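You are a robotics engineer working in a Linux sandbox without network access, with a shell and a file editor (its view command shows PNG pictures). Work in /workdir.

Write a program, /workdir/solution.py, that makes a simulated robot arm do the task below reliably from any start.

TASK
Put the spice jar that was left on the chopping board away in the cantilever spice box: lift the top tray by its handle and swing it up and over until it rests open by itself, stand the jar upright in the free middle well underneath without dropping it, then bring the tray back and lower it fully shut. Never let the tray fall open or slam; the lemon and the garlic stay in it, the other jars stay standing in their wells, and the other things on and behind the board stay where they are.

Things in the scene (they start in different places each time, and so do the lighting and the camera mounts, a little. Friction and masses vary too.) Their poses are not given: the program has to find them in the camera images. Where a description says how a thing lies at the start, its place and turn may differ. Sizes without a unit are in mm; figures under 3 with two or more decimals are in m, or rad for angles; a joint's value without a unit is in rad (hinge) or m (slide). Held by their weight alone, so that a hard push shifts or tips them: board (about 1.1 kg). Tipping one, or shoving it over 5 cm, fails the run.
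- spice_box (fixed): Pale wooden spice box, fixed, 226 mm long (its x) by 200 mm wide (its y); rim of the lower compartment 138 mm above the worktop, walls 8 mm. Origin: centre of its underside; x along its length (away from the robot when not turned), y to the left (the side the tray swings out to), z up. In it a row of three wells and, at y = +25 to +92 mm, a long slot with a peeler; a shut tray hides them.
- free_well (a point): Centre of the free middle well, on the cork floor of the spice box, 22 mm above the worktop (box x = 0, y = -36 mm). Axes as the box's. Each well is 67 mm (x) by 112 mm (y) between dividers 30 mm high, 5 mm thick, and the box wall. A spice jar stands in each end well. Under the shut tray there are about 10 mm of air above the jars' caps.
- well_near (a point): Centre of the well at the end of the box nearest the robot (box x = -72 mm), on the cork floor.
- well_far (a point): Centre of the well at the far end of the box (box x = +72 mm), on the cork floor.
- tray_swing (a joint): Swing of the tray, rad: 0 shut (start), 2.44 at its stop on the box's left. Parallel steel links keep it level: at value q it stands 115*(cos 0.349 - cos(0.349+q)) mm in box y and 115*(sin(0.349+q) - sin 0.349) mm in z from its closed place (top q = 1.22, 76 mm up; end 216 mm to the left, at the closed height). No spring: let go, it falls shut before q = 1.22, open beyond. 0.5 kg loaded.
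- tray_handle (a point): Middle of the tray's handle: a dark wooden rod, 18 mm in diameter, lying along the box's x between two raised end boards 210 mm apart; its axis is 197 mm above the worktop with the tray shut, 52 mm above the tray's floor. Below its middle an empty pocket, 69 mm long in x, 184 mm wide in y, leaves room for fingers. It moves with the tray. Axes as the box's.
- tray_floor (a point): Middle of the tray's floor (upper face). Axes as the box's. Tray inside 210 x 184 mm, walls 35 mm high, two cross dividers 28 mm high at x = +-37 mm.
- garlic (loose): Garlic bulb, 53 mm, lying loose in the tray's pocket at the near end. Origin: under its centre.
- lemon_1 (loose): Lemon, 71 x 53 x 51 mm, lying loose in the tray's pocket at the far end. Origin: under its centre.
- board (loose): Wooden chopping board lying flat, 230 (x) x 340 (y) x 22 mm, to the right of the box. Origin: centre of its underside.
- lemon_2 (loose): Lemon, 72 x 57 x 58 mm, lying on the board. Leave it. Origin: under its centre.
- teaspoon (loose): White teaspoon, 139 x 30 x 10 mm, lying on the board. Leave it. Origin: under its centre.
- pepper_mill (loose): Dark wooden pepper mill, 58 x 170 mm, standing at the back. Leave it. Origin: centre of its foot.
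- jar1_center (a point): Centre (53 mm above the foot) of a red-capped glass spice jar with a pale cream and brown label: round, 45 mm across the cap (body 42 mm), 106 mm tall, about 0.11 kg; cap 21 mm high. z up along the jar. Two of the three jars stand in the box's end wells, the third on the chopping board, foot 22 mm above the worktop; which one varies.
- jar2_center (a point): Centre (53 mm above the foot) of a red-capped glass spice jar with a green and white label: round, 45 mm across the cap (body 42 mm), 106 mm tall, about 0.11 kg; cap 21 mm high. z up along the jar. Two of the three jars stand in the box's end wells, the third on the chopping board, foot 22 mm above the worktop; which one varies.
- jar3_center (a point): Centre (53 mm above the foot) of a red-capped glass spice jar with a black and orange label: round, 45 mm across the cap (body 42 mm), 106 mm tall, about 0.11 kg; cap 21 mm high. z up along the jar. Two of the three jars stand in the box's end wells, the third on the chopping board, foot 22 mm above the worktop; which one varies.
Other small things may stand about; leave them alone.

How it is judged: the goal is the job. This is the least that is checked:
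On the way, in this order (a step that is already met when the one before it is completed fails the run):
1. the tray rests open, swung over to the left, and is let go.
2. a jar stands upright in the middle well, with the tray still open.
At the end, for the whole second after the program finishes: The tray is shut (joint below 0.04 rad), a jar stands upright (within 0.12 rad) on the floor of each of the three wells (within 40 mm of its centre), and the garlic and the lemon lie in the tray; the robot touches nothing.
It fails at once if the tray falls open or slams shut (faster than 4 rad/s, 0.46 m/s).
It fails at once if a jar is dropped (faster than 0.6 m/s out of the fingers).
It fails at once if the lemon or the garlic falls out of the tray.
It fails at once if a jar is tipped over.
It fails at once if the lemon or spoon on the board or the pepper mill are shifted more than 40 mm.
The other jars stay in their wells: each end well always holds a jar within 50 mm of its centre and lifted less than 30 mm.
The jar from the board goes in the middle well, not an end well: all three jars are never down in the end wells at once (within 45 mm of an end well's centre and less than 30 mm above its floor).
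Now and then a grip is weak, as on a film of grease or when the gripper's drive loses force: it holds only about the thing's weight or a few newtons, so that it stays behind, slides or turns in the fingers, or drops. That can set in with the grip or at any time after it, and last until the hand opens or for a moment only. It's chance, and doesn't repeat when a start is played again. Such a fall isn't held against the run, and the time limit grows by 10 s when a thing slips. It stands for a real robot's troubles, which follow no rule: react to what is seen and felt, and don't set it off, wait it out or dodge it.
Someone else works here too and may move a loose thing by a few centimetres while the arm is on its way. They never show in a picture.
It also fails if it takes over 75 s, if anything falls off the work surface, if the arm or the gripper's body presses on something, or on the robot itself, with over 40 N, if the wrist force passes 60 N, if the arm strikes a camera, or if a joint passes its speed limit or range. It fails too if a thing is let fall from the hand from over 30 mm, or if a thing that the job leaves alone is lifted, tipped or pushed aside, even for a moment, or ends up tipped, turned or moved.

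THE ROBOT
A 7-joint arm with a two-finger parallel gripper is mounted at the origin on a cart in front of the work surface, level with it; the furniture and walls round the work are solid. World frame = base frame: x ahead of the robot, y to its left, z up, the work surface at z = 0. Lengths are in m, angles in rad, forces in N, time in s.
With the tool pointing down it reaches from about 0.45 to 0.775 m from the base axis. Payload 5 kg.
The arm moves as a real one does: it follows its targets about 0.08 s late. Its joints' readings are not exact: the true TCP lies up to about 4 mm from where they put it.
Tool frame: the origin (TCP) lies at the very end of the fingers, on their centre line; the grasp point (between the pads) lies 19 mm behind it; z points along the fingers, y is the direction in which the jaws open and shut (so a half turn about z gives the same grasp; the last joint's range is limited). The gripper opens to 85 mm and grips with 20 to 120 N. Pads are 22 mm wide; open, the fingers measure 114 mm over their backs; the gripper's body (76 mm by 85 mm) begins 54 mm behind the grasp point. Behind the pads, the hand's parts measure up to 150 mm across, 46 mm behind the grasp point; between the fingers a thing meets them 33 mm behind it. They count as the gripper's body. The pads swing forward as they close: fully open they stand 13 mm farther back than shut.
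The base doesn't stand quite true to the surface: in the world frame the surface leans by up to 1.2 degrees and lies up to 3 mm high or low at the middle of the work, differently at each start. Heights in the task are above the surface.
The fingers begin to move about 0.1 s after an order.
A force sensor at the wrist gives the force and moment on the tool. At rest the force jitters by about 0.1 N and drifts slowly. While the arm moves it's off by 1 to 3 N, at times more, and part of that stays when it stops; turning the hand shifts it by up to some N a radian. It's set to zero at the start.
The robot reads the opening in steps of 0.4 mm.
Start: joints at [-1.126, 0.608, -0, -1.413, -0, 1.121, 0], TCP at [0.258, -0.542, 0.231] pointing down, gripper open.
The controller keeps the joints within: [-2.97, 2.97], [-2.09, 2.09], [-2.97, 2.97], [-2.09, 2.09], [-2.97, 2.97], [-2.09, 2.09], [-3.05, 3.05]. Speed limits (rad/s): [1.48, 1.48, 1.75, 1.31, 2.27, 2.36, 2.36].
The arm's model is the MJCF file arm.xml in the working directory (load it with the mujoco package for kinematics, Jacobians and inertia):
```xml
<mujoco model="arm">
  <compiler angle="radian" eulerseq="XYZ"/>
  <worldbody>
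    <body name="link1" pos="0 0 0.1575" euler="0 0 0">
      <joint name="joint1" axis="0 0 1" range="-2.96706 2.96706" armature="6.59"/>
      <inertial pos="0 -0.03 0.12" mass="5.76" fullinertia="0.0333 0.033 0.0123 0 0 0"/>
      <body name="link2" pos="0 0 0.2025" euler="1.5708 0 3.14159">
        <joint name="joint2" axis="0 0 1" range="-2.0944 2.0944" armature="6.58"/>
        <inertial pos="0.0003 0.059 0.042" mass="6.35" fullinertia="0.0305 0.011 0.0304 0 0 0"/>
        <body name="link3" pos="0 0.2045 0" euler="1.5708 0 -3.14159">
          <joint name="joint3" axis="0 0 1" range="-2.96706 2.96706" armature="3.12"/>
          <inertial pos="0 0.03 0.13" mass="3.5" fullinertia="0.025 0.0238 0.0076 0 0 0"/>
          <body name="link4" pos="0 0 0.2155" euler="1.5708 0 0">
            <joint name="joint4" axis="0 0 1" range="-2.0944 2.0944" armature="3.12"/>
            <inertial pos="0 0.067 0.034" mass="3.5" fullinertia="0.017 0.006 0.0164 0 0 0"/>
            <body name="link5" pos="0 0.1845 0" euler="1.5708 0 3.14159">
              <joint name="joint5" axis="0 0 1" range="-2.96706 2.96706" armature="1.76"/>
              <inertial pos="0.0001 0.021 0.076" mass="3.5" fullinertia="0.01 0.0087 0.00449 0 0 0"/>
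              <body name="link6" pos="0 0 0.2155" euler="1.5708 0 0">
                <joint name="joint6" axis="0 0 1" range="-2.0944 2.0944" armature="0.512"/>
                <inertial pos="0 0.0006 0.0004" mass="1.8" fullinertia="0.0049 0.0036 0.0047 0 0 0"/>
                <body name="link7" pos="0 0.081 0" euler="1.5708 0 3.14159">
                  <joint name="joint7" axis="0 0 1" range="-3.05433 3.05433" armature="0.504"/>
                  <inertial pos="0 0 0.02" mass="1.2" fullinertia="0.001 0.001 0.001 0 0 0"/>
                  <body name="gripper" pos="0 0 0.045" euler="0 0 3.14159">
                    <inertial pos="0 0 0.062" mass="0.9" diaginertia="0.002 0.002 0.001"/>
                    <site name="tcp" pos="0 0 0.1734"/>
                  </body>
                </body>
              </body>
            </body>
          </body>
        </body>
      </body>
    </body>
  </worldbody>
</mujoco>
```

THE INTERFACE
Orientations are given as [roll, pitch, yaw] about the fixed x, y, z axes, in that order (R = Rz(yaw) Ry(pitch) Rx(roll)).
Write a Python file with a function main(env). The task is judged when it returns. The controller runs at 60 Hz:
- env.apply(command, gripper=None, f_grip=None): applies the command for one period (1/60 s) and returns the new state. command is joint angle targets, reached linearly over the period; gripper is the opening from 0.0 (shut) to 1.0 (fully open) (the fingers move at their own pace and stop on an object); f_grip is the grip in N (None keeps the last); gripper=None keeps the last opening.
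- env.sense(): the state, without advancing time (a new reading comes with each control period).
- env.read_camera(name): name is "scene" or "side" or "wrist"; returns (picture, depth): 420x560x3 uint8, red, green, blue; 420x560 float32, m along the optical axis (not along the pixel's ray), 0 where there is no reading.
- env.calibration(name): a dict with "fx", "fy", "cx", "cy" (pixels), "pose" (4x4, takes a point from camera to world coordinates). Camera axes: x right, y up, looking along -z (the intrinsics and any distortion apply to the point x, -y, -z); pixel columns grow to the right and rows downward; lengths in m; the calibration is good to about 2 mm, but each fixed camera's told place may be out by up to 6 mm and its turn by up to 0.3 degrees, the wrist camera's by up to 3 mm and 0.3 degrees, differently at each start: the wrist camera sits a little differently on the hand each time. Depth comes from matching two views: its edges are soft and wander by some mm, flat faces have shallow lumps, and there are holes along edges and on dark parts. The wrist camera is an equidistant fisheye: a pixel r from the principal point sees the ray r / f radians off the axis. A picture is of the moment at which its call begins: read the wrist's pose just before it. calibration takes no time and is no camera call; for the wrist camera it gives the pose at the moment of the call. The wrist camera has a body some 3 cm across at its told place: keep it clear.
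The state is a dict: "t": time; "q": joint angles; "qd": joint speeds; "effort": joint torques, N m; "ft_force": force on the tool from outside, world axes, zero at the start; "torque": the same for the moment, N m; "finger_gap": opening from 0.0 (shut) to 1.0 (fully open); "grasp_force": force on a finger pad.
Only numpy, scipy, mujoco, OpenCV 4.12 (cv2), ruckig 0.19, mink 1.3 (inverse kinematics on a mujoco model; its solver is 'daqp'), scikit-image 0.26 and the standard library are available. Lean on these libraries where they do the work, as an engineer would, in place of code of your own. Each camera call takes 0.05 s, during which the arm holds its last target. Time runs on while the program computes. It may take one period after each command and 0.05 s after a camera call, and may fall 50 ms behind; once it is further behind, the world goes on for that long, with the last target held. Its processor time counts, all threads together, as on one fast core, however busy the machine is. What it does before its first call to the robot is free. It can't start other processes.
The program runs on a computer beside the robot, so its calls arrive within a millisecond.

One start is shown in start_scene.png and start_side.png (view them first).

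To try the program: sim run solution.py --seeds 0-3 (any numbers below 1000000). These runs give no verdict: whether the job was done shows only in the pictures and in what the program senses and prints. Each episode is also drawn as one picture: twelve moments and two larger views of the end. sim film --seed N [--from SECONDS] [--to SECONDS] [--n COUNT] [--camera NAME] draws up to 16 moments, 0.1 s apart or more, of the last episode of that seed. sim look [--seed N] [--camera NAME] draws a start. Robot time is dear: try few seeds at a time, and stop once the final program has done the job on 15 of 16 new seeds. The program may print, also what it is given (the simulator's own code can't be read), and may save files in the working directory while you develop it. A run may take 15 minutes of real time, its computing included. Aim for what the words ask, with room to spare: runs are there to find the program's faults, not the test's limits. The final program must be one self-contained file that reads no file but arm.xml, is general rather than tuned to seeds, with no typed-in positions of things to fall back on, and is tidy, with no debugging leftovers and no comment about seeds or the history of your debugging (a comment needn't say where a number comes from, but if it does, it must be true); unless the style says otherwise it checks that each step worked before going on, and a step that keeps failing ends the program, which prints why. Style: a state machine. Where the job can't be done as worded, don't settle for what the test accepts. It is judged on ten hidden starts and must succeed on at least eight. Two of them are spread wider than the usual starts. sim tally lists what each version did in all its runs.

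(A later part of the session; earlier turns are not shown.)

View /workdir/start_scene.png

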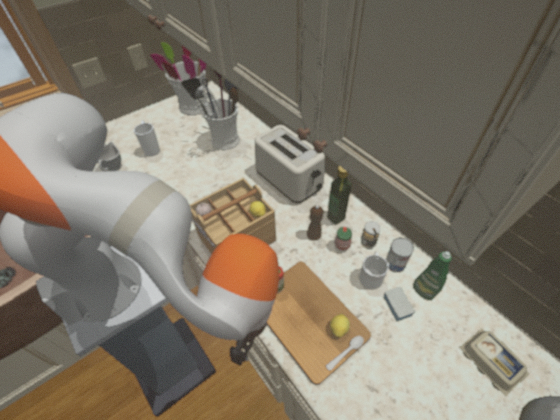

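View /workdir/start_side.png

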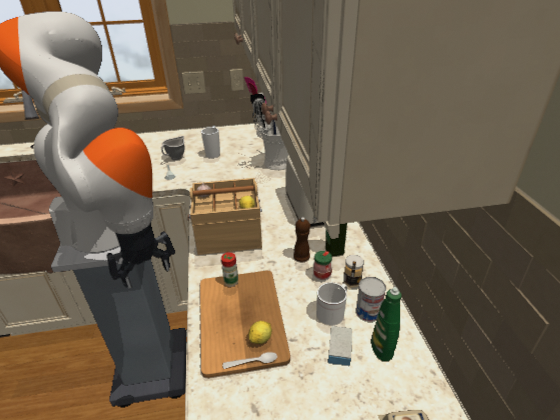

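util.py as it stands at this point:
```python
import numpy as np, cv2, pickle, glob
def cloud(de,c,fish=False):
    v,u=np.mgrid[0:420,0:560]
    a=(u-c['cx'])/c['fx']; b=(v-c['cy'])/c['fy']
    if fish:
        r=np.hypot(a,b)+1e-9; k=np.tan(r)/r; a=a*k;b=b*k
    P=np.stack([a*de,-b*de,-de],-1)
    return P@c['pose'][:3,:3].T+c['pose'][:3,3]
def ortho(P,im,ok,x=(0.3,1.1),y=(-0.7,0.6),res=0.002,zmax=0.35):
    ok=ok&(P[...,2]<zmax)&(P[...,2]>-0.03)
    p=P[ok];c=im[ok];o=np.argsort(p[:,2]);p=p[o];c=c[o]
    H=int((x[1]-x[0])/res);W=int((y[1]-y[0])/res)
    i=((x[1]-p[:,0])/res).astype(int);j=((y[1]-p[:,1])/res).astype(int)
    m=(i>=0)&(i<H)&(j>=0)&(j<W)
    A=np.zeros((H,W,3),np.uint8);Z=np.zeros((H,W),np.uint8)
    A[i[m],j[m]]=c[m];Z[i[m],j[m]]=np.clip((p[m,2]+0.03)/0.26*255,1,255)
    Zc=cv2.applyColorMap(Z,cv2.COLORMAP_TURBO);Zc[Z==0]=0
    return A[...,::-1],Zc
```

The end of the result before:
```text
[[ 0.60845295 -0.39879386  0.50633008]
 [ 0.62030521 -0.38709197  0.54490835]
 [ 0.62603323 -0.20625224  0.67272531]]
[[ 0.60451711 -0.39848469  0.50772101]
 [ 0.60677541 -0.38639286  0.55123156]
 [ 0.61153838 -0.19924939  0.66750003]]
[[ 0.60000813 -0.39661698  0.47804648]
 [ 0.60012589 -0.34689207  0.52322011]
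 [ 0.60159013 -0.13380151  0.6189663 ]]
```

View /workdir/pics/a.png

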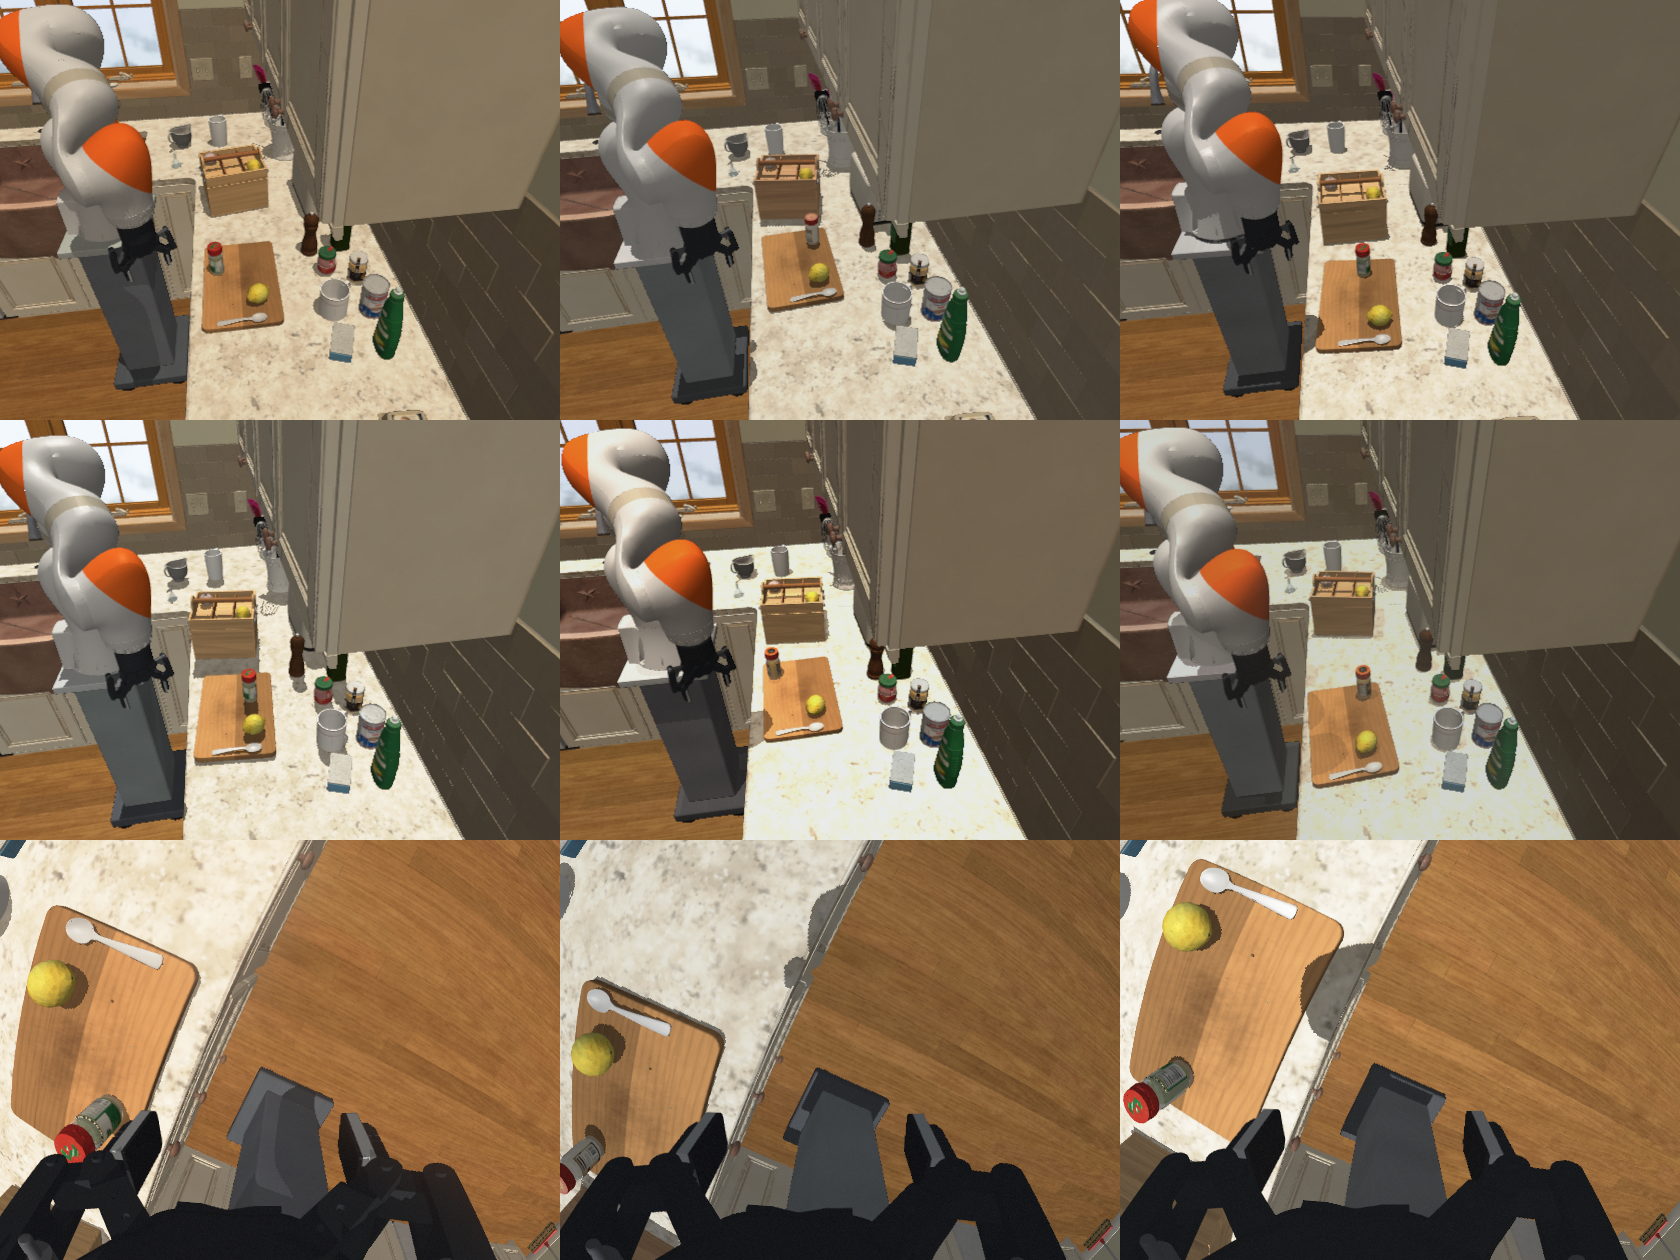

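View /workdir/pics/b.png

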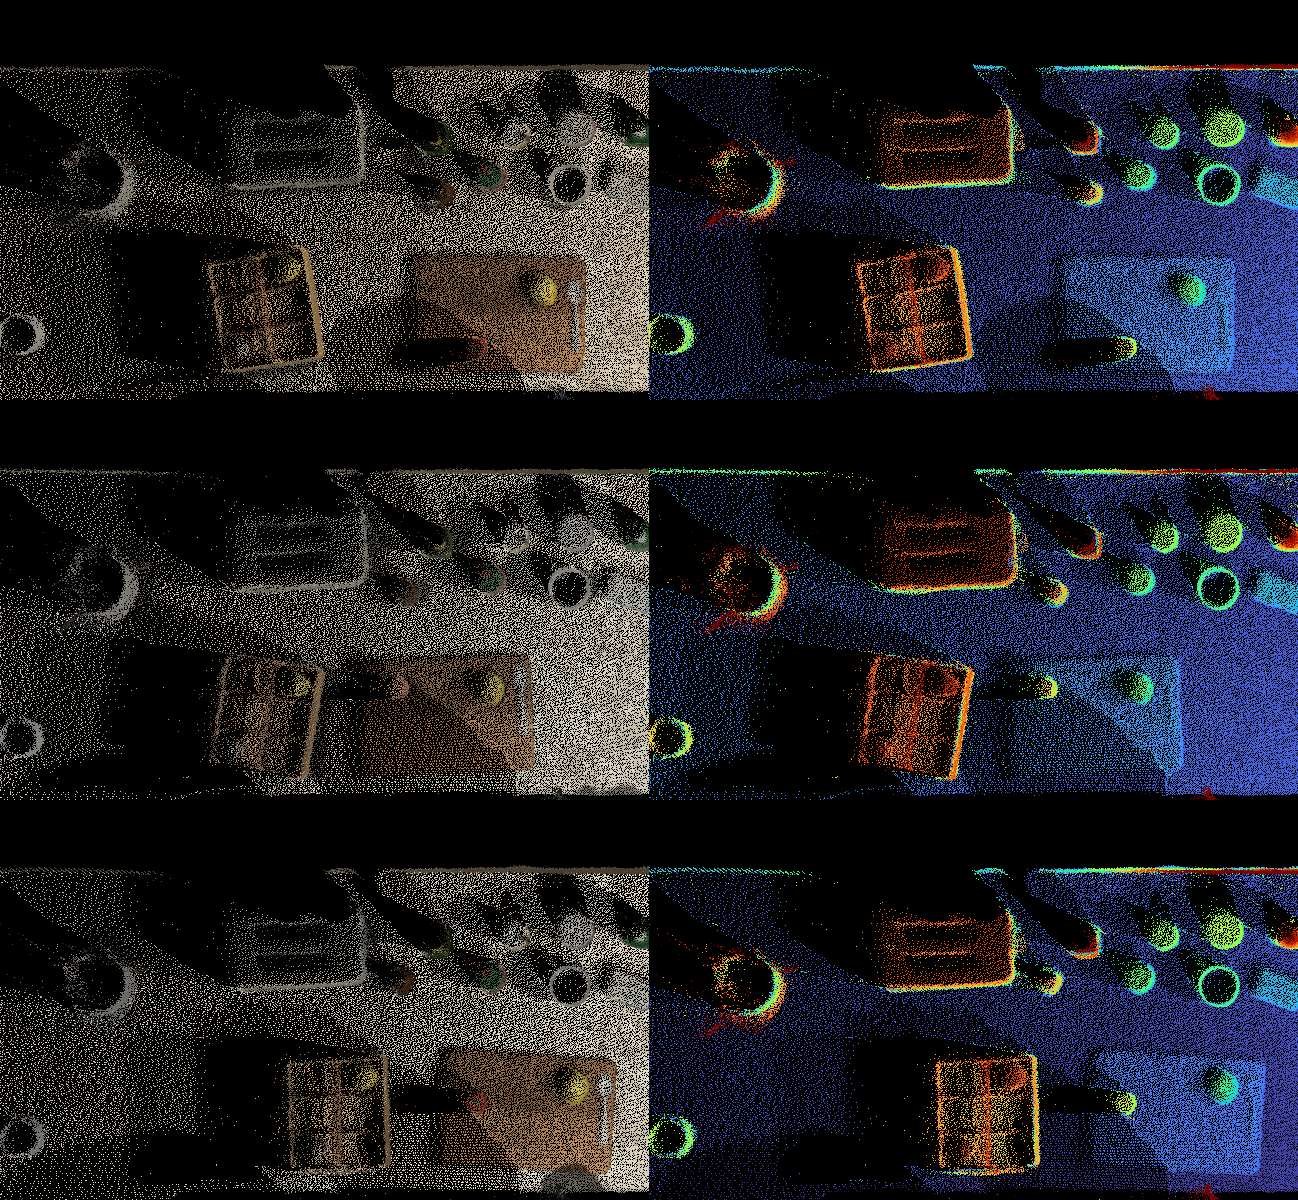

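```bash
cd /workdir; python - <<'E'
from util import *
fs=sorted(glob.glob('data/s_*'))
ds=[pickle.load(open(f,'rb')) for f in fs]
rows=[]
for d in ds[:2]:
    P=np.vstack([cloud(d[n][1],d[n][2]) for n in('scene','side')]);im=np.vstack([d[n][0] for n in('scene','side')]);ok=np.vstack([d[n][1]>0 for n in('scene','side')])
    q=P[ok];c=im[ok][:,::-1]
    A=np.full((500,500,3),255,np.uint8);B=np.full((500,900,3),255,np.uint8)
    m=(q[:,1]>-0.7)&(q[:,1]<0.6)
    i=((0.95-q[:,2])/.002).astype(int);j=((q[:,0]-0.1)/.002).astype(int);k=m&(i>=0)&(i<500)&(j>=0)&(j<500);A[i[k],j[k]]=c[k]
    j=((0.9-q[:,1])/.002).astype(int);k=(q[:,0]>0.52)&(q[:,0]<0.7)&(i>=0)&(i<500)&(j>=0)&(j<900);B[i[k],j[k]]=c[k]
    rows.append(np.hstack([A,B]))
cv2.imwrite('pics/b.png',np.vstack(rows))
for d in ds:
    P=np.vstack([cloud(d[n][1],d[n][2]) for n in('scene','side')]);ok=np.vstack([d[n][1]>0 for n in('scene','side')]);q=P[ok]
    m=(q[:,2]>0.4)&(q[:,0]>0.5)&(q[:,0]<0.7)&(abs(q[:,1])<0.5);print(np.percentile(q[m],[0.1,5,50],axis=0).round(3).tolist())
E
```

View /workdir/pics/b.png

```text
[[0.594, -0.5, 0.476], [0.62, -0.486, 0.546], [0.627, -0.317, 0.687]]
[[0.58, -0.5, 0.471], [0.607, -0.485, 0.551], [0.612, -0.315, 0.679]]
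[[0.571, -0.5, 0.477], [0.592, -0.486, 0.542], [0.598, -0.317, 0.686]]
[[0.575, -0.5, 0.47], [0.601, -0.485, 0.547], [0.606, -0.316, 0.681]]
[[0.581, -0.5, 0.459], [0.606, -0.485, 0.547], [0.613, -0.305, 0.689]]
[[0.583, -0.5, 0.476], [0.609, -0.486, 0.553], [0.617, -0.319, 0.694]]
```

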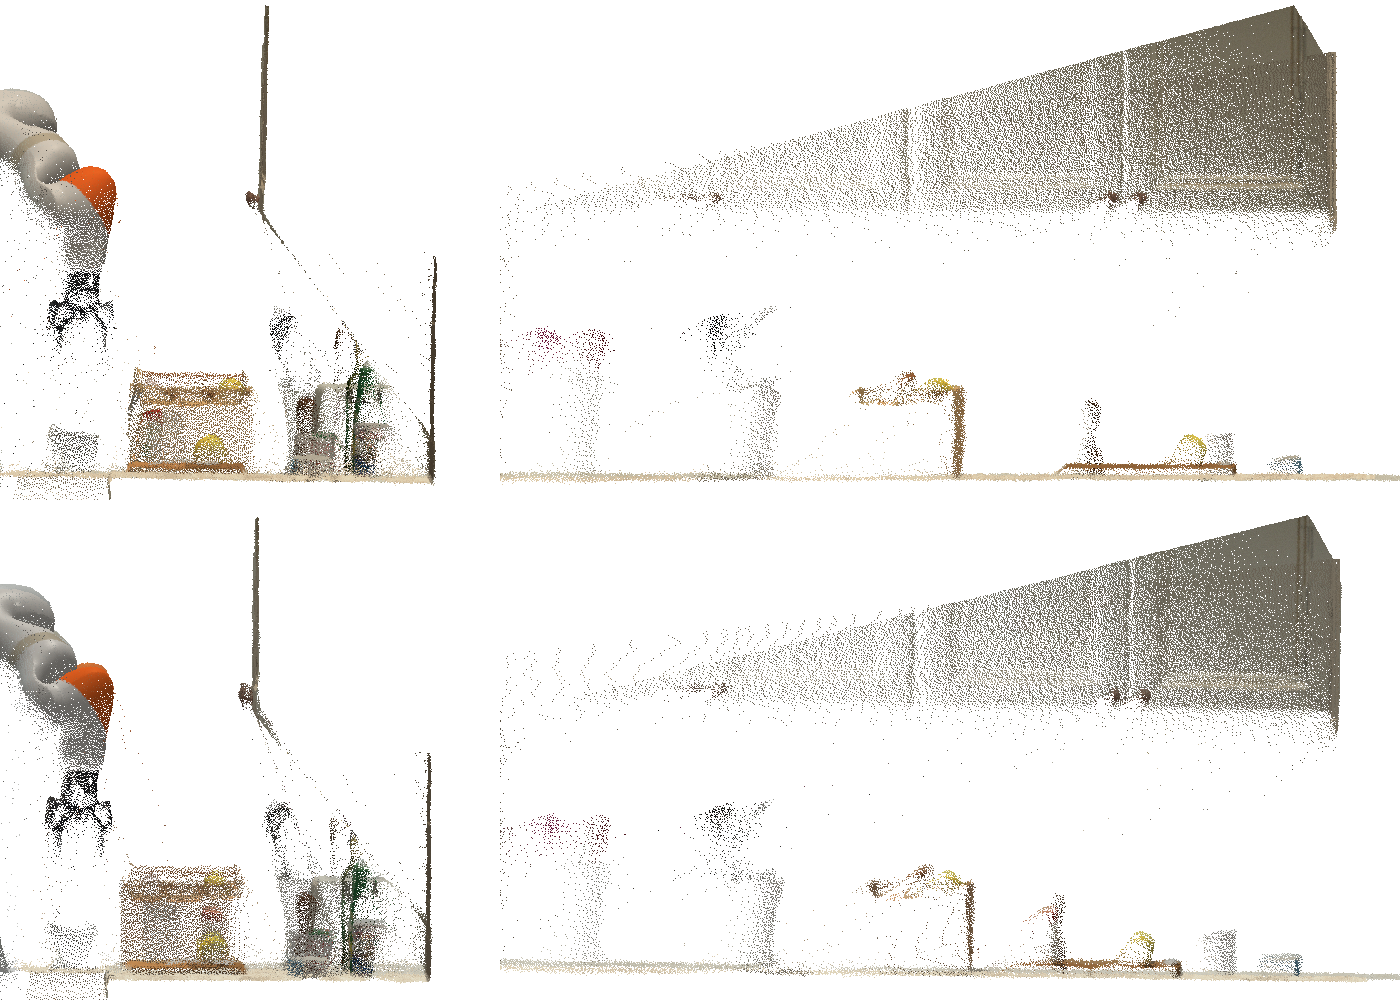

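```bash
cd /workdir; cat > t1.py <<'E'
from util import *
import mujoco, time
from scipy import ndimage
m=mujoco.MjModel.from_xml_path('arm.xml');dd=mujoco.MjData(m)
ds=[pickle.load(open(f,'rb')) for f in sorted(glob.glob('data/s_*'))]
dd.qpos[:]=ds[0]['s']['q'];mujoco.mj_kinematics(m,dd)
T=np.eye(4);T[:3,:3]=dd.site_xmat[0].reshape(3,3);T[:3,3]=dd.site_xpos[0]
np.set_printoptions(precision=4,suppress=True)
print(T);print(np.linalg.inv(T)@ds[0]['wrist'][2]['pose'])
w=dd.xpos[6];print(w)
for d in ds:
    P=np.vstack([cloud(d[n][1],d[n][2]) for n in('scene','side')]);ok=np.vstack([d[n][1]>0 for n in('scene','side')]);q=P[ok]
    r=(q-w);k=np.linalg.norm(r,axis=1)<0.13;r=r[k]@T[:3,:3]
    r=r[r[:,2]<0.03]
    print(np.percentile(r,[.5,99.5],axis=0).ravel())
    # wrist cloud of the fingers
    im,de,c=d['wrist'];Q=(cloud(de,c,True)-T[:3,3])@T[:3,:3];k=(de>0)&(Q[...,2]<0.01)&(Q[...,2]>-0.05)
    print(k.sum(),de[de>0].min())
    for n in('scene','side'):
        im,de,c=d[n];hsv=cv2.cvtColor(im,cv2.COLOR_RGB2HSV);P=cloud(de,c)
        k=(de>0)&(P[...,2]>0.145)&(P[...,2]<0.21)&(P[...,0]>0.35)&(P[...,0]<0.6)&(abs(P[...,1]-.05)<.12)
        print(n,np.percentile(hsv[k],[10,50,90],axis=0).tolist())
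im,de,c=ds[0]['wrist']
D=cv2.applyColorMap(np.clip(de/0.5*255,0,255).astype(np.uint8),cv2.COLORMAP_TURBO);D[de==0]=0
cv2.imwrite('pics/a.png',np.hstack([im[...,::-1],D]))
E
python t1.py
```

View /workdir/pics/a.png

```text
[[ 0.4303 -0.9027 -0.      0.2582]
 [-0.9027 -0.4303  0.     -0.5416]
 [-0.     -0.     -1.      0.2313]
 [ 0.      0.      0.      1.    ]]
[[-0.0003  0.9529  0.3034  0.0774]
 [ 1.      0.0002  0.0004  0.0131]
 [ 0.0003  0.3034 -0.9529 -0.1419]
 [ 0.      0.      0.      1.    ]]
[ 0.2582 -0.5416  0.5307]
[-0.1074 -0.0589 -0.0875  0.0667  0.0917  0.0272]
3921 0.050043073
scene [[14.0, 94.0, 107.0], [18.0, 114.0, 143.0], [20.40000000000009, 150.0, 193.0]]
side [[12.0, 128.0, 98.0], [16.0, 131.0, 140.0], [17.0, 166.0, 207.0]]
[-0.1085 -0.0555 -0.0914  0.0645  0.0971  0.0272]
3842 0.050275747
scene [[15.0, 81.0, 112.0], [16.0, 89.0, 148.0], [18.0, 106.0, 192.0]]
side [[13.0, 114.0, 92.0], [14.0, 117.0, 106.0], [15.0, 153.0, 202.0]]
[-0.1075 -0.0585 -0.0858  0.0646  0.0948  0.0275]
4028 0.05006196
scene [[14.0, 37.0, 95.0], [17.0, 97.0, 128.0], [19.0, 123.0, 180.0]]
side [[13.0, 82.00000000000001, 97.0], [16.0, 116.0, 104.0], [16.0, 147.0, 183.0]]
[-0.1075 -0.0588 -0.0862  0.063   0.0957  0.0273]
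4232 0.05000598
scene [[15.0, 84.0, 107.0], [18.0, 101.0, 157.0], [19.0, 132.0, 210.0]]
side [[13.0, 109.0, 94.0], [16.0, 120.0, 137.0], [19.0, 153.0, 239.0]]
[-0.1028 -0.0546 -0.0898  0.0672  0.0948  0.0271]
4266 0.05000361
scene [[15.0, 72.0, 100.0], [19.0, 101.0, 158.5], [25.0, 139.0, 206.0]]
side [[13.0, 109.0, 100.0], [16.0, 124.0, 136.0], [22.0, 163.0, 232.0]]
[-0.1049 -0.054  -0.0898  0.0694  0.0976  0.0268]
4298 0.05001986
scene [[15.0, 81.0, 105.0], [18.0, 90.0, 161.0], [22.0, 120.0, 195.0]]
side [[13.0, 106.0, 97.0], [16.0, 114.0, 120.0], [18.0, 143.0, 205.0]]
```

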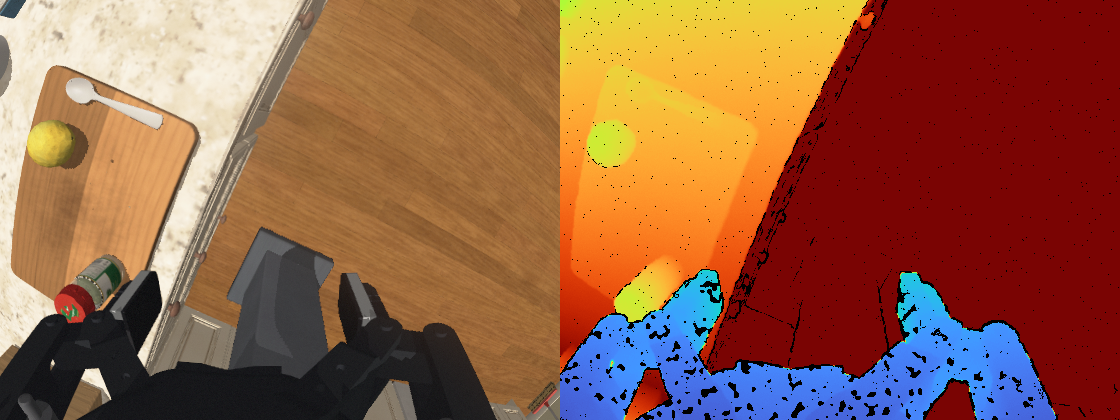

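```bash
cd /workdir; cat > base.py <<'E'
import cv2, mink, mujoco
import numpy as np
from ruckig import InputParameter, OutputParameter, Result, Ruckig, Synchronization
from scipy import ndimage, optimize
from scipy.spatial.transform import Rotation
DT=1/60
DOWN=np.diag([1.,-1,-1])
JOINT_SPEED=np.array([1.48,1.48,1.75,1.31,2.27,2.36,2.36])
def rz(a): return Rotation.from_euler('z',a).as_matrix()
def tool_rotation(yaw,lean): return Rotation.from_euler('yz',[-lean,yaw]).as_matrix()@DOWN
class Arm:
    def __init__(s,env):
        s.env=env; s.model=mujoco.MjModel.from_xml_path('arm.xml'); s.cfg=mink.Configuration(s.model)
        s.task=mink.FrameTask('tcp','site',1.0,0.3); s.post=mink.PostureTask(s.model,[0,0,.02,0,0,0,0]); s.post.set_target(np.zeros(7))
        s.state=env.sense(); s.cfg.update(s.state['q']); s.L=np.eye(4)
        T=s.cfg.get_transform_frame_to_world('tcp','site').as_matrix()
        s.pose=np.r_[T[:3,3],np.arctan2(T[1,0],T[0,0]),0]
    def step(s,pose,**k):
        s.pose=np.array(pose);T=np.eye(4);T[:3,:3]=tool_rotation(*pose[3:]);T[:3,3]=pose[:3]
        s.task.set_target(mink.SE3.from_matrix(s.L@T))
        for _ in range(2): s.cfg.integrate_inplace(mink.solve_ik(s.cfg,[s.task,s.post],DT,'daqp',1e-8),DT)
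        s.state=s.env.apply(s.cfg.q,**k)
    def move(s,goal,v=.35):
        o=Ruckig(5,DT);i=InputParameter(5);out=OutputParameter(5)
        i.current_position=list(s.pose);i.target_position=list(goal);i.max_velocity=[v,v,v,1.2,.8];i.max_acceleration=[1,1,1,4,3];i.max_jerk=[6,6,6,30,20];i.synchronization=Synchronization.Phase
        while True:
            r=o.update(i,out);s.step(out.new_position);out.pass_to_input(i)
            if r!=Result.Working:break
    def wait(s,t,**k):
        for _ in range(int(t*60)):s.step(s.pose,**k)
E
cat > grab1.py <<'E'
import sys;sys.path.insert(0,'/workdir')
from base import *
import pickle,time
def main(env):
    a=Arm(env);out=[]
    def snap(names=('wrist',)):
        a.wait(.3)
        for n in names:
            c=env.calibration(n);im,de=env.read_camera(n);out.append((n,im,de,c,a.pose.copy(),env.sense()))
    snap(('scene','side'))
    a.move([.42,-.33,.24,0,0]);snap()
    a.move([.44,-.2,.29,0,0])
    t=time.process_time();a.move([.44,.03,.29,0,0]);print(time.process_time()-t);snap()
    a.move([.45,.03,.25,0,0]);snap(('wrist','scene','side'))
    print(a.state)
    pickle.dump(out,open(f"/workdir/data/w_{int(time.time()*1000)}.pkl","wb"))
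E
sim run grab1.py --seeds 0-2
python - <<'E'
from util import *
rows=[]
for f in sorted(glob.glob('data/w_*')):
    o=pickle.load(open(f,'rb'));w=[x for x in o if x[0]=='wrist']
    rows.append(np.hstack([x[1][...,::-1] for x in w]))
cv2.imwrite('pics/a.png',np.vstack(rows))
rows=[]
for f in sorted(glob.glob('data/w_*')):
    o=pickle.load(open(f,'rb'));x=[x for x in o if x[0]=='wrist'][1]
    rows.append(np.vstack(ortho(cloud(x[2],x[3],True),x[1],x[2]>0,(.3,.65),(-.15,.25),.0008,.23)))
cv2.imwrite('pics/b.png',np.hstack(rows))
E
```

View /workdir/pics/a.png

View /workdir/pics/b.png

```text
seed 0: ran (6.93 s)
  peaks (forces smoothed over 0.04 s; joint_speed as a share of its limit): {'wrist_N': 2.25, 'joint_speed': 0.52}
  printed:
    0.17110500500000003
    {'t': 5.4833, 'q': array([ 6.65716245e-02,  2.74023078e-01, -5.73574270e-06, -1.86404488e+00,
            9.92202347e-08,  1.00353232e+00,  6.65734830e-02]), 'qd': array([-0.00095861,  0.00016074,  0.00075565, -0.00025729,  0.00061652,
           -0.00020394,  0.00035484]), 'effort': array([-4.28388558e-01, -3.85711718e+01, -4.97949234e-01,  2.24354887e+01,
           -6.28240055e-01, -1.11641816e-03,  3.31752870e-03]), 'ft_force': array([-1.20707082, -0.36475782,  0.16765366]), 'torque': array([-0.01220507,  0.04247797,  0.01331197]), 'grasp_force': 0.0, 'finger_gap': 1.0003747072599531}
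seed 1: ran (6.93 s)
  peaks (forces smoothed over 0.04 s; joint_speed as a share of its limit): {'wrist_N': 2.24, 'joint_speed': 0.52}
  printed:
    0.17861378500000002
    {'t': 5.4833, 'q': array([ 6.65685398e-02,  2.74014356e-01,  3.85950345e-06, -1.86404709e+00,
           -7.69629781e-06,  1.00353606e+00,  6.65722298e-02]), 'qd': array([-7.58714111e-04, -6.81433293e-04,  3.19561848e-04,  7.65456895e-04,
            8.21870886e-05,  3.74169516e-04,  7.53783603e-04]), 'effort': array([-9.19176253e-03, -3.78758148e+01, -1.91982661e-01,  2.27319147e+01,
           -6.06246602e-01, -4.97294646e-02,  8.84116766e-03]), 'ft_force': array([0.3543994 , 1.22680386, 0.25928251]), 'torque': array([ 0.02170606, -0.01025251,  0.01174067]), 'grasp_force': 0.0, 'finger_gap': 1.0003747072599531}
seed 2: ran (6.93 s)
  peaks (forces smoothed over 0.04 s; joint_speed as a share of its limit): {'wrist_N': 2.24, 'joint_speed': 0.52}
  printed:
    0.16353641500000005
    {'t': 5.4833, 'q': array([ 6.65649758e-02,  2.74010257e-01, -1.32524700e-06, -1.86404629e+00,
           -7.99372365e-06,  1.00353602e+00,  6.65703406e-02]), 'qd': array([-0.00052976, -0.00022264, -0.00031073, -0.00074098, -0.00073699,
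            0.00013984, -0.00036483]), 'effort': array([-5.22101167e-01, -3.87408219e+01, -5.56069140e-01,  2.23675237e+01,
           -6.32664058e-01,  2.25798829e-02, -3.87111033e-03]), 'ft_force': array([-0.21304849,  0.20783638,  0.264732  ]), 'torque': array([-0.00388885,  0.00609706,  0.01444451]), 'grasp_force': 0.0, 'finger_gap': 1.0003747072599531}
seed 0 drawn, picture: /workdir/pics/film_9_0.png
seed 1 drawn, picture: /workdir/pics/film_9_1.png
seed 2 drawn, picture: /workdir/pics/film_9_2.png
3 run
```

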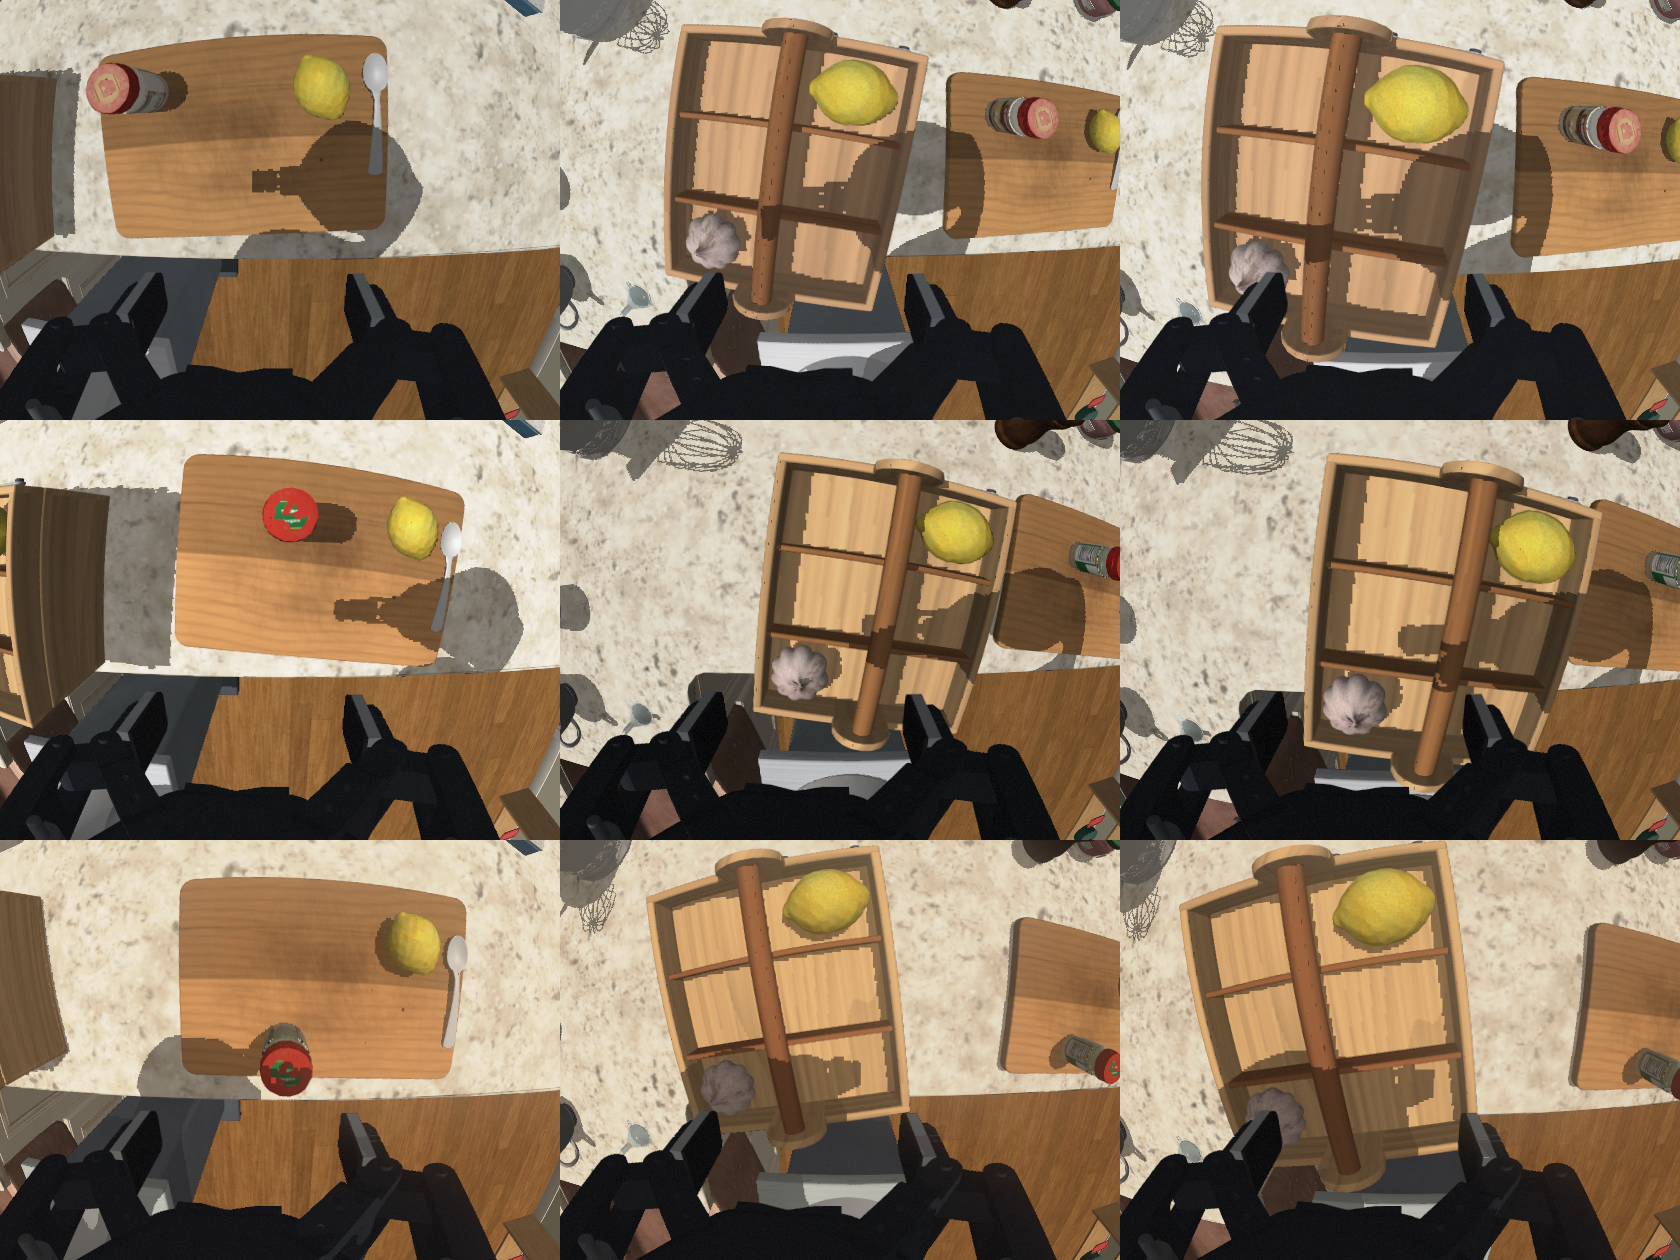

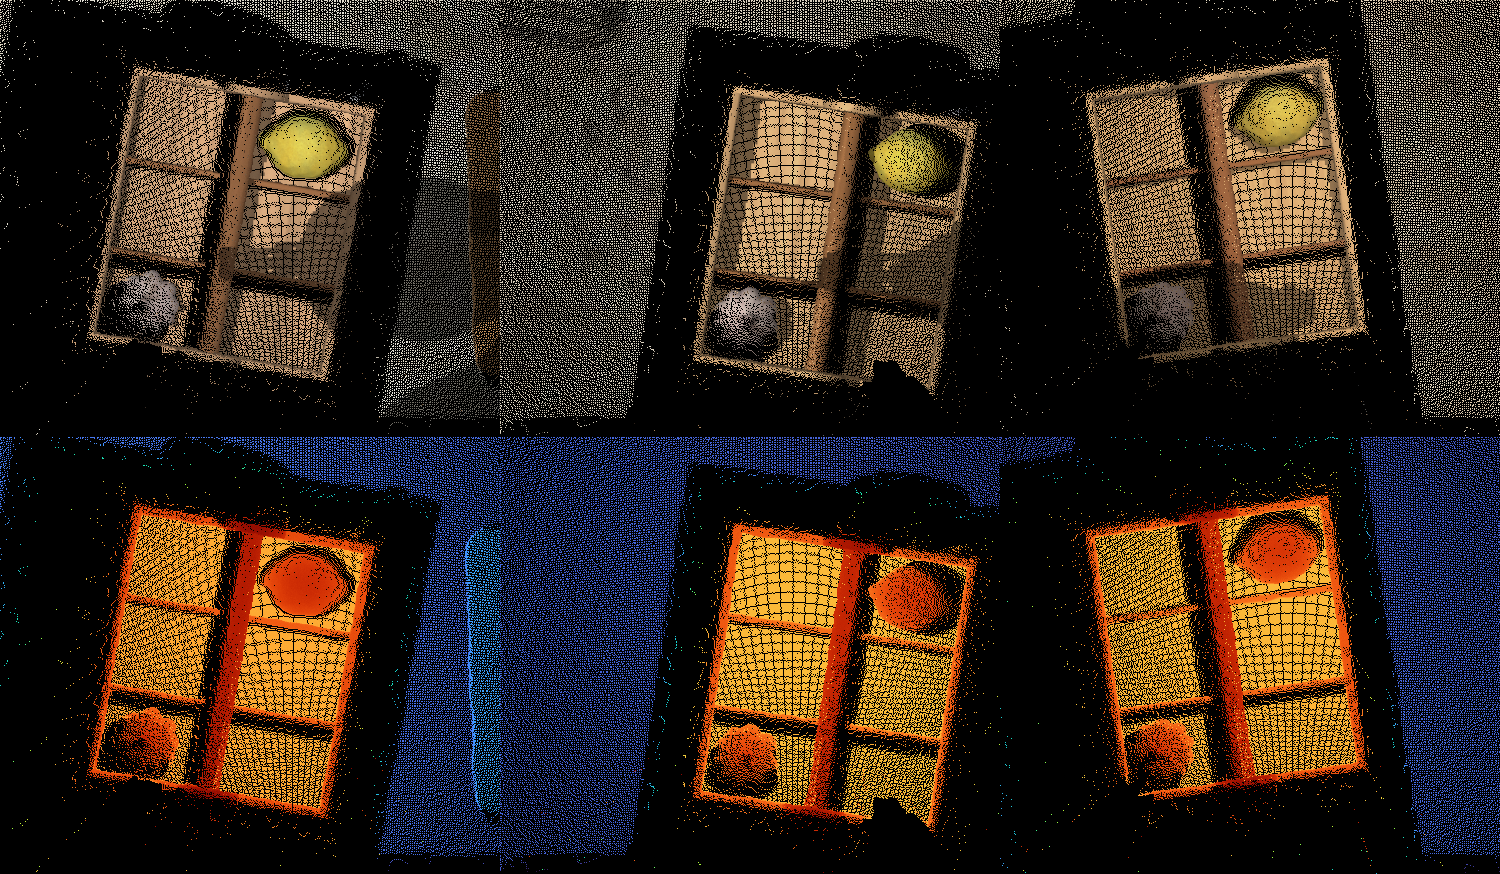

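```bash
cd /workdir; cat > t2.py <<'E'
from util import *
from base import *
import time
np.set_printoptions(precision=4,suppress=True,linewidth=150)
def slab(p,c,h):
    d=np.abs(p-c)-h
    return np.linalg.norm(np.maximum(d,0),axis=1)+np.minimum(d.max(1),0)
def tray_distance(p):
    a=np.c_[np.abs(p[:,:2]),p[:,2]]
    parts=[slab(a,(0,0,.1415),(.113,.1,.0035)),slab(a,(0,.096,.159),(.113,.004,.021)),slab(a,(.109,0,.159),(.004,.1,.021)),
      slab(a,(.037,0,.159),(.0025,.092,.014)),slab(a,(.109,0,.19),(.004,.02,.018)),
      np.maximum(np.hypot(p[:,1],p[:,2]-.197)-.009,a[:,0]-.105)]
    return np.min(parts,0)
def fit(P,g):
    for sc in (.006,.002):
        loc=lambda x,P:(P-x[:3])@rz(x[3])
        l=loc(g,P);k=(abs(l[:,0])<.13)&(abs(l[:,1])<.117)&(l[:,2]>.135)&(l[:,2]<.22);Q=P[k];Q=Q[::max(1,len(Q)//2000)]
        r=optimize.least_squares(lambda x:tray_distance(loc(x,Q)),g,loss='cauchy',f_scale=sc,x_scale=[1,1,1,10],max_nfev=25,ftol=1e-4);g=r.x
    return g,np.mean(abs(r.fun)<.003),loc(g,P[k])
def level(P):
    p=P[(abs(P[:,2])<.03)&(P[:,0]>.35)&(P[:,0]<.9)&(abs(P[:,1])<.7)][::5]
    A=np.c_[p[:,:2],np.ones(len(p))];c=np.zeros(3)
    for tol in(.03,.012,.008,.005,.004,.004):
        k=abs(A@c-p[:,2])<tol;c=np.linalg.lstsq(A[k],p[k,2],rcond=None)[0]
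    L=np.eye(4);L[:3,:3]=Rotation.from_rotvec([c[1],-c[0],0]).as_matrix();L[2,3]=c[2];return L,c
pics=[]
for f in sorted(glob.glob('data/w_*')):
    o=pickle.load(open(f,'rb'))
    Ps=[cloud(x[2],x[3])[x[2]>0] for x in o[:2]]
    print('planes',[level(p)[1] for p in Ps]);L,c=level(np.vstack(Ps))
    W=[x for x in o if x[0]=='wrist']
    print('wrist plane',[level(cloud(x[2],x[3],True)[x[2]>0])[1] for x in W])
    S=lambda P:(P-L[:3,3])@L[:3,:3]
    P=S(np.vstack(Ps));k=(P[:,2]>.14)&(P[:,2]<.21)&(P[:,0]>.33)&(P[:,0]<.64)&(abs(P[:,1])<.2)
    r=cv2.minAreaRect(P[k,:2].astype(np.float32));g=np.r_[r[0],0,(np.radians(r[2])+np.pi/4)%(np.pi/2)-np.pi/4];print('rect',g,r[1])
    for p in Ps: print(fit(S(p),g)[:2])
    g=fit(P,g)[0]
    for x in W[1:]:
        t=time.time();h,s,l=fit(S(cloud(x[2],x[3],True)[x[2]>0]),g);print('w',h,s,time.time()-t)
    A=np.zeros((300,1000),np.uint8)
    k=abs(l[:,0])<.025;A[((.23-l[k,2])/.0005).astype(int),((l[k,1]+.125)/.0005).astype(int)]=255
    k=(abs(l[:,1])>.02)&(abs(l[:,1])<.085)&(abs(l[:,0])<.124);A[((.23-l[k,2])/.0005).astype(int),500+((l[k,0]+.125)/.0005).astype(int)]=255
    pics.append(A)
cv2.imwrite('pics/a.png',np.vstack(pics))
pics=[]
for f in sorted(glob.glob('data/s_*')):
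    d=pickle.load(open(f,'rb'));im,de,c=d['wrist'];c=dict(c);c['pose']=np.array([[-.0003,.9529,.3034,.0774],[1,.0002,.0004,.0131],[.0003,.3034,-.9529,-.1419],[0,0,0,1]])
    Q=cloud(de,c,True)[de>0];k=(Q[:,2]<0.0)&(Q[:,2]>-0.06)&(abs(Q[:,1])<.08)&(abs(Q[:,0])<.04);l=Q[k]
    A=np.zeros((160,700),np.uint8);A[((l[:,2]+.065)/.0005).astype(int),((l[:,1]+.08)/.0005).astype(int)]=255
    A[((l[:,0]+.04)/.0005).astype(int),350+((l[:,1]+.08)/.0005).astype(int)]=255;pics.append(A)
    l=l[(l[:,2]>-.045)]
    print([ (np.percentile(l[s*l[:,1]>0],[10,50,90],axis=0).T.ravel()*1000).round(1) for s in(1,-1)])
cv2.imwrite('pics/b.png',np.vstack(pics))
E
python t2.py
```

View /workdir/pics/a.png

View /workdir/pics/b.png

```text
planes [array([-0.0034,  0.0162,  0.0124]), array([-0.0048,  0.0142,  0.0055])]
wrist plane [array([-0.0944,  0.0243,  0.0684]), array([-0.0697,  0.001 ,  0.0501]), array([-0.0719,  0.0019,  0.0513])]
rect [ 0.4633  0.0125  0.     -0.0909] (0.3900715410709381, 0.25171414017677307)
(array([ 0.4594,  0.0217,  0.0098, -0.1814]), np.float64(0.5307804168686379))
(array([ 0.4603,  0.0236,  0.0039, -0.1502]), np.float64(0.45615141955835964))
w [ 0.4675  0.0434  0.0312 -0.0994] 0.5232941176470588 0.2709167003631592
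w [ 0.47    0.0685  0.0114 -0.1721] 0.7063376874697629 0.2727994918823242
planes [array([0.003 , 0.0186, 0.0026]), array([ 0.0068,  0.018 , -0.0012])]
wrist plane [array([-0.0883,  0.0134,  0.0545]), array([ 0.0042,  0.0117, -0.0029]), array([ 0.0049,  0.0116, -0.0033])]
rect [ 0.4586 -0.0026  0.     -0.1112] (0.31336018443107605, 0.240265354514122)
(array([ 0.4553, -0.0055,  0.0016, -0.1332]), np.float64(0.6594898973169924))
(array([ 0.46  , -0.0046,  0.0048, -0.1311]), np.float64(0.6495162708883025))
w [ 0.4577 -0.0074  0.0033 -0.1521] 0.7540821375556656 0.17576265335083008
w [ 0.4577 -0.0072  0.0035 -0.1479] 0.7138628515046868 0.17439818382263184
planes [array([-0.0163,  0.0016,  0.0069]), array([-0.018 , -0.0018,  0.0064])]
wrist plane [array([-0.1112, -0.0042,  0.0664]), array([-0.0183,  0.0006,  0.0099]), array([-0.0179,  0.0003,  0.0097])]
rect [0.4895 0.0146 0.     0.1262] (0.243332177400589, 0.3901561200618744)
(array([0.4803, 0.0668, 0.0086, 0.1719]), np.float64(0.6630622837370242))
(array([0.4807, 0.0692, 0.0051, 0.14  ]), np.float64(0.6538461538461539))
w [0.4763 0.0706 0.0089 0.1441] 0.7716650438169426 0.2152879238128662
w [0.4763 0.0702 0.0089 0.141 ] 0.7859281437125748 0.19675326347351074
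[array([ -6.1,   6.1,  10. ,  40.5,  42.9,  52.2, -42.7, -32.7, -20.3]), array([ -9.2,   4. ,   9.6, -53.8, -45.1, -44.4, -42.5, -32.7, -18.9])]
[array([ -4.8,   5.8,   9.8,  43.4,  45.3,  54.4, -43. , -33.3, -21.2]), array([ -9.1,   3.8,   9.6, -51. , -41.8, -41.2, -42.7, -32.7, -20. ])]
[array([ -5.5,   7. ,  11.1,  42.7,  44. ,  54. , -42.6, -33. , -20.5]), array([ -7.5,   5.4,  11.1, -50.9, -42.9, -42.3, -42.7, -32.8, -19.5])]
[array([ -7.6,   4.6,   8.5,  42.9,  45.1,  54.5, -42.7, -32.8, -19.3]), array([ -9.4,   3.2,   8.6, -53. , -42.7, -42.1, -42.5, -32.4, -17.8])]
[array([ -3.6,   8.5,  12.8,  43.3,  44.9,  54.9, -42.3, -31.4, -18.5]), array([ -5.8,   7.5,  12.9, -51.1, -42.5, -41.9, -42.4, -30.1, -16.6])]
[array([ -3.8,   8.1,  11.6,  42.4,  44.4,  53.9, -41.7, -30.6, -17.7]), array([ -6.1,   5.5,  11.1, -51.1, -42.9, -42.3, -42.3, -30.6, -16.6])]
```

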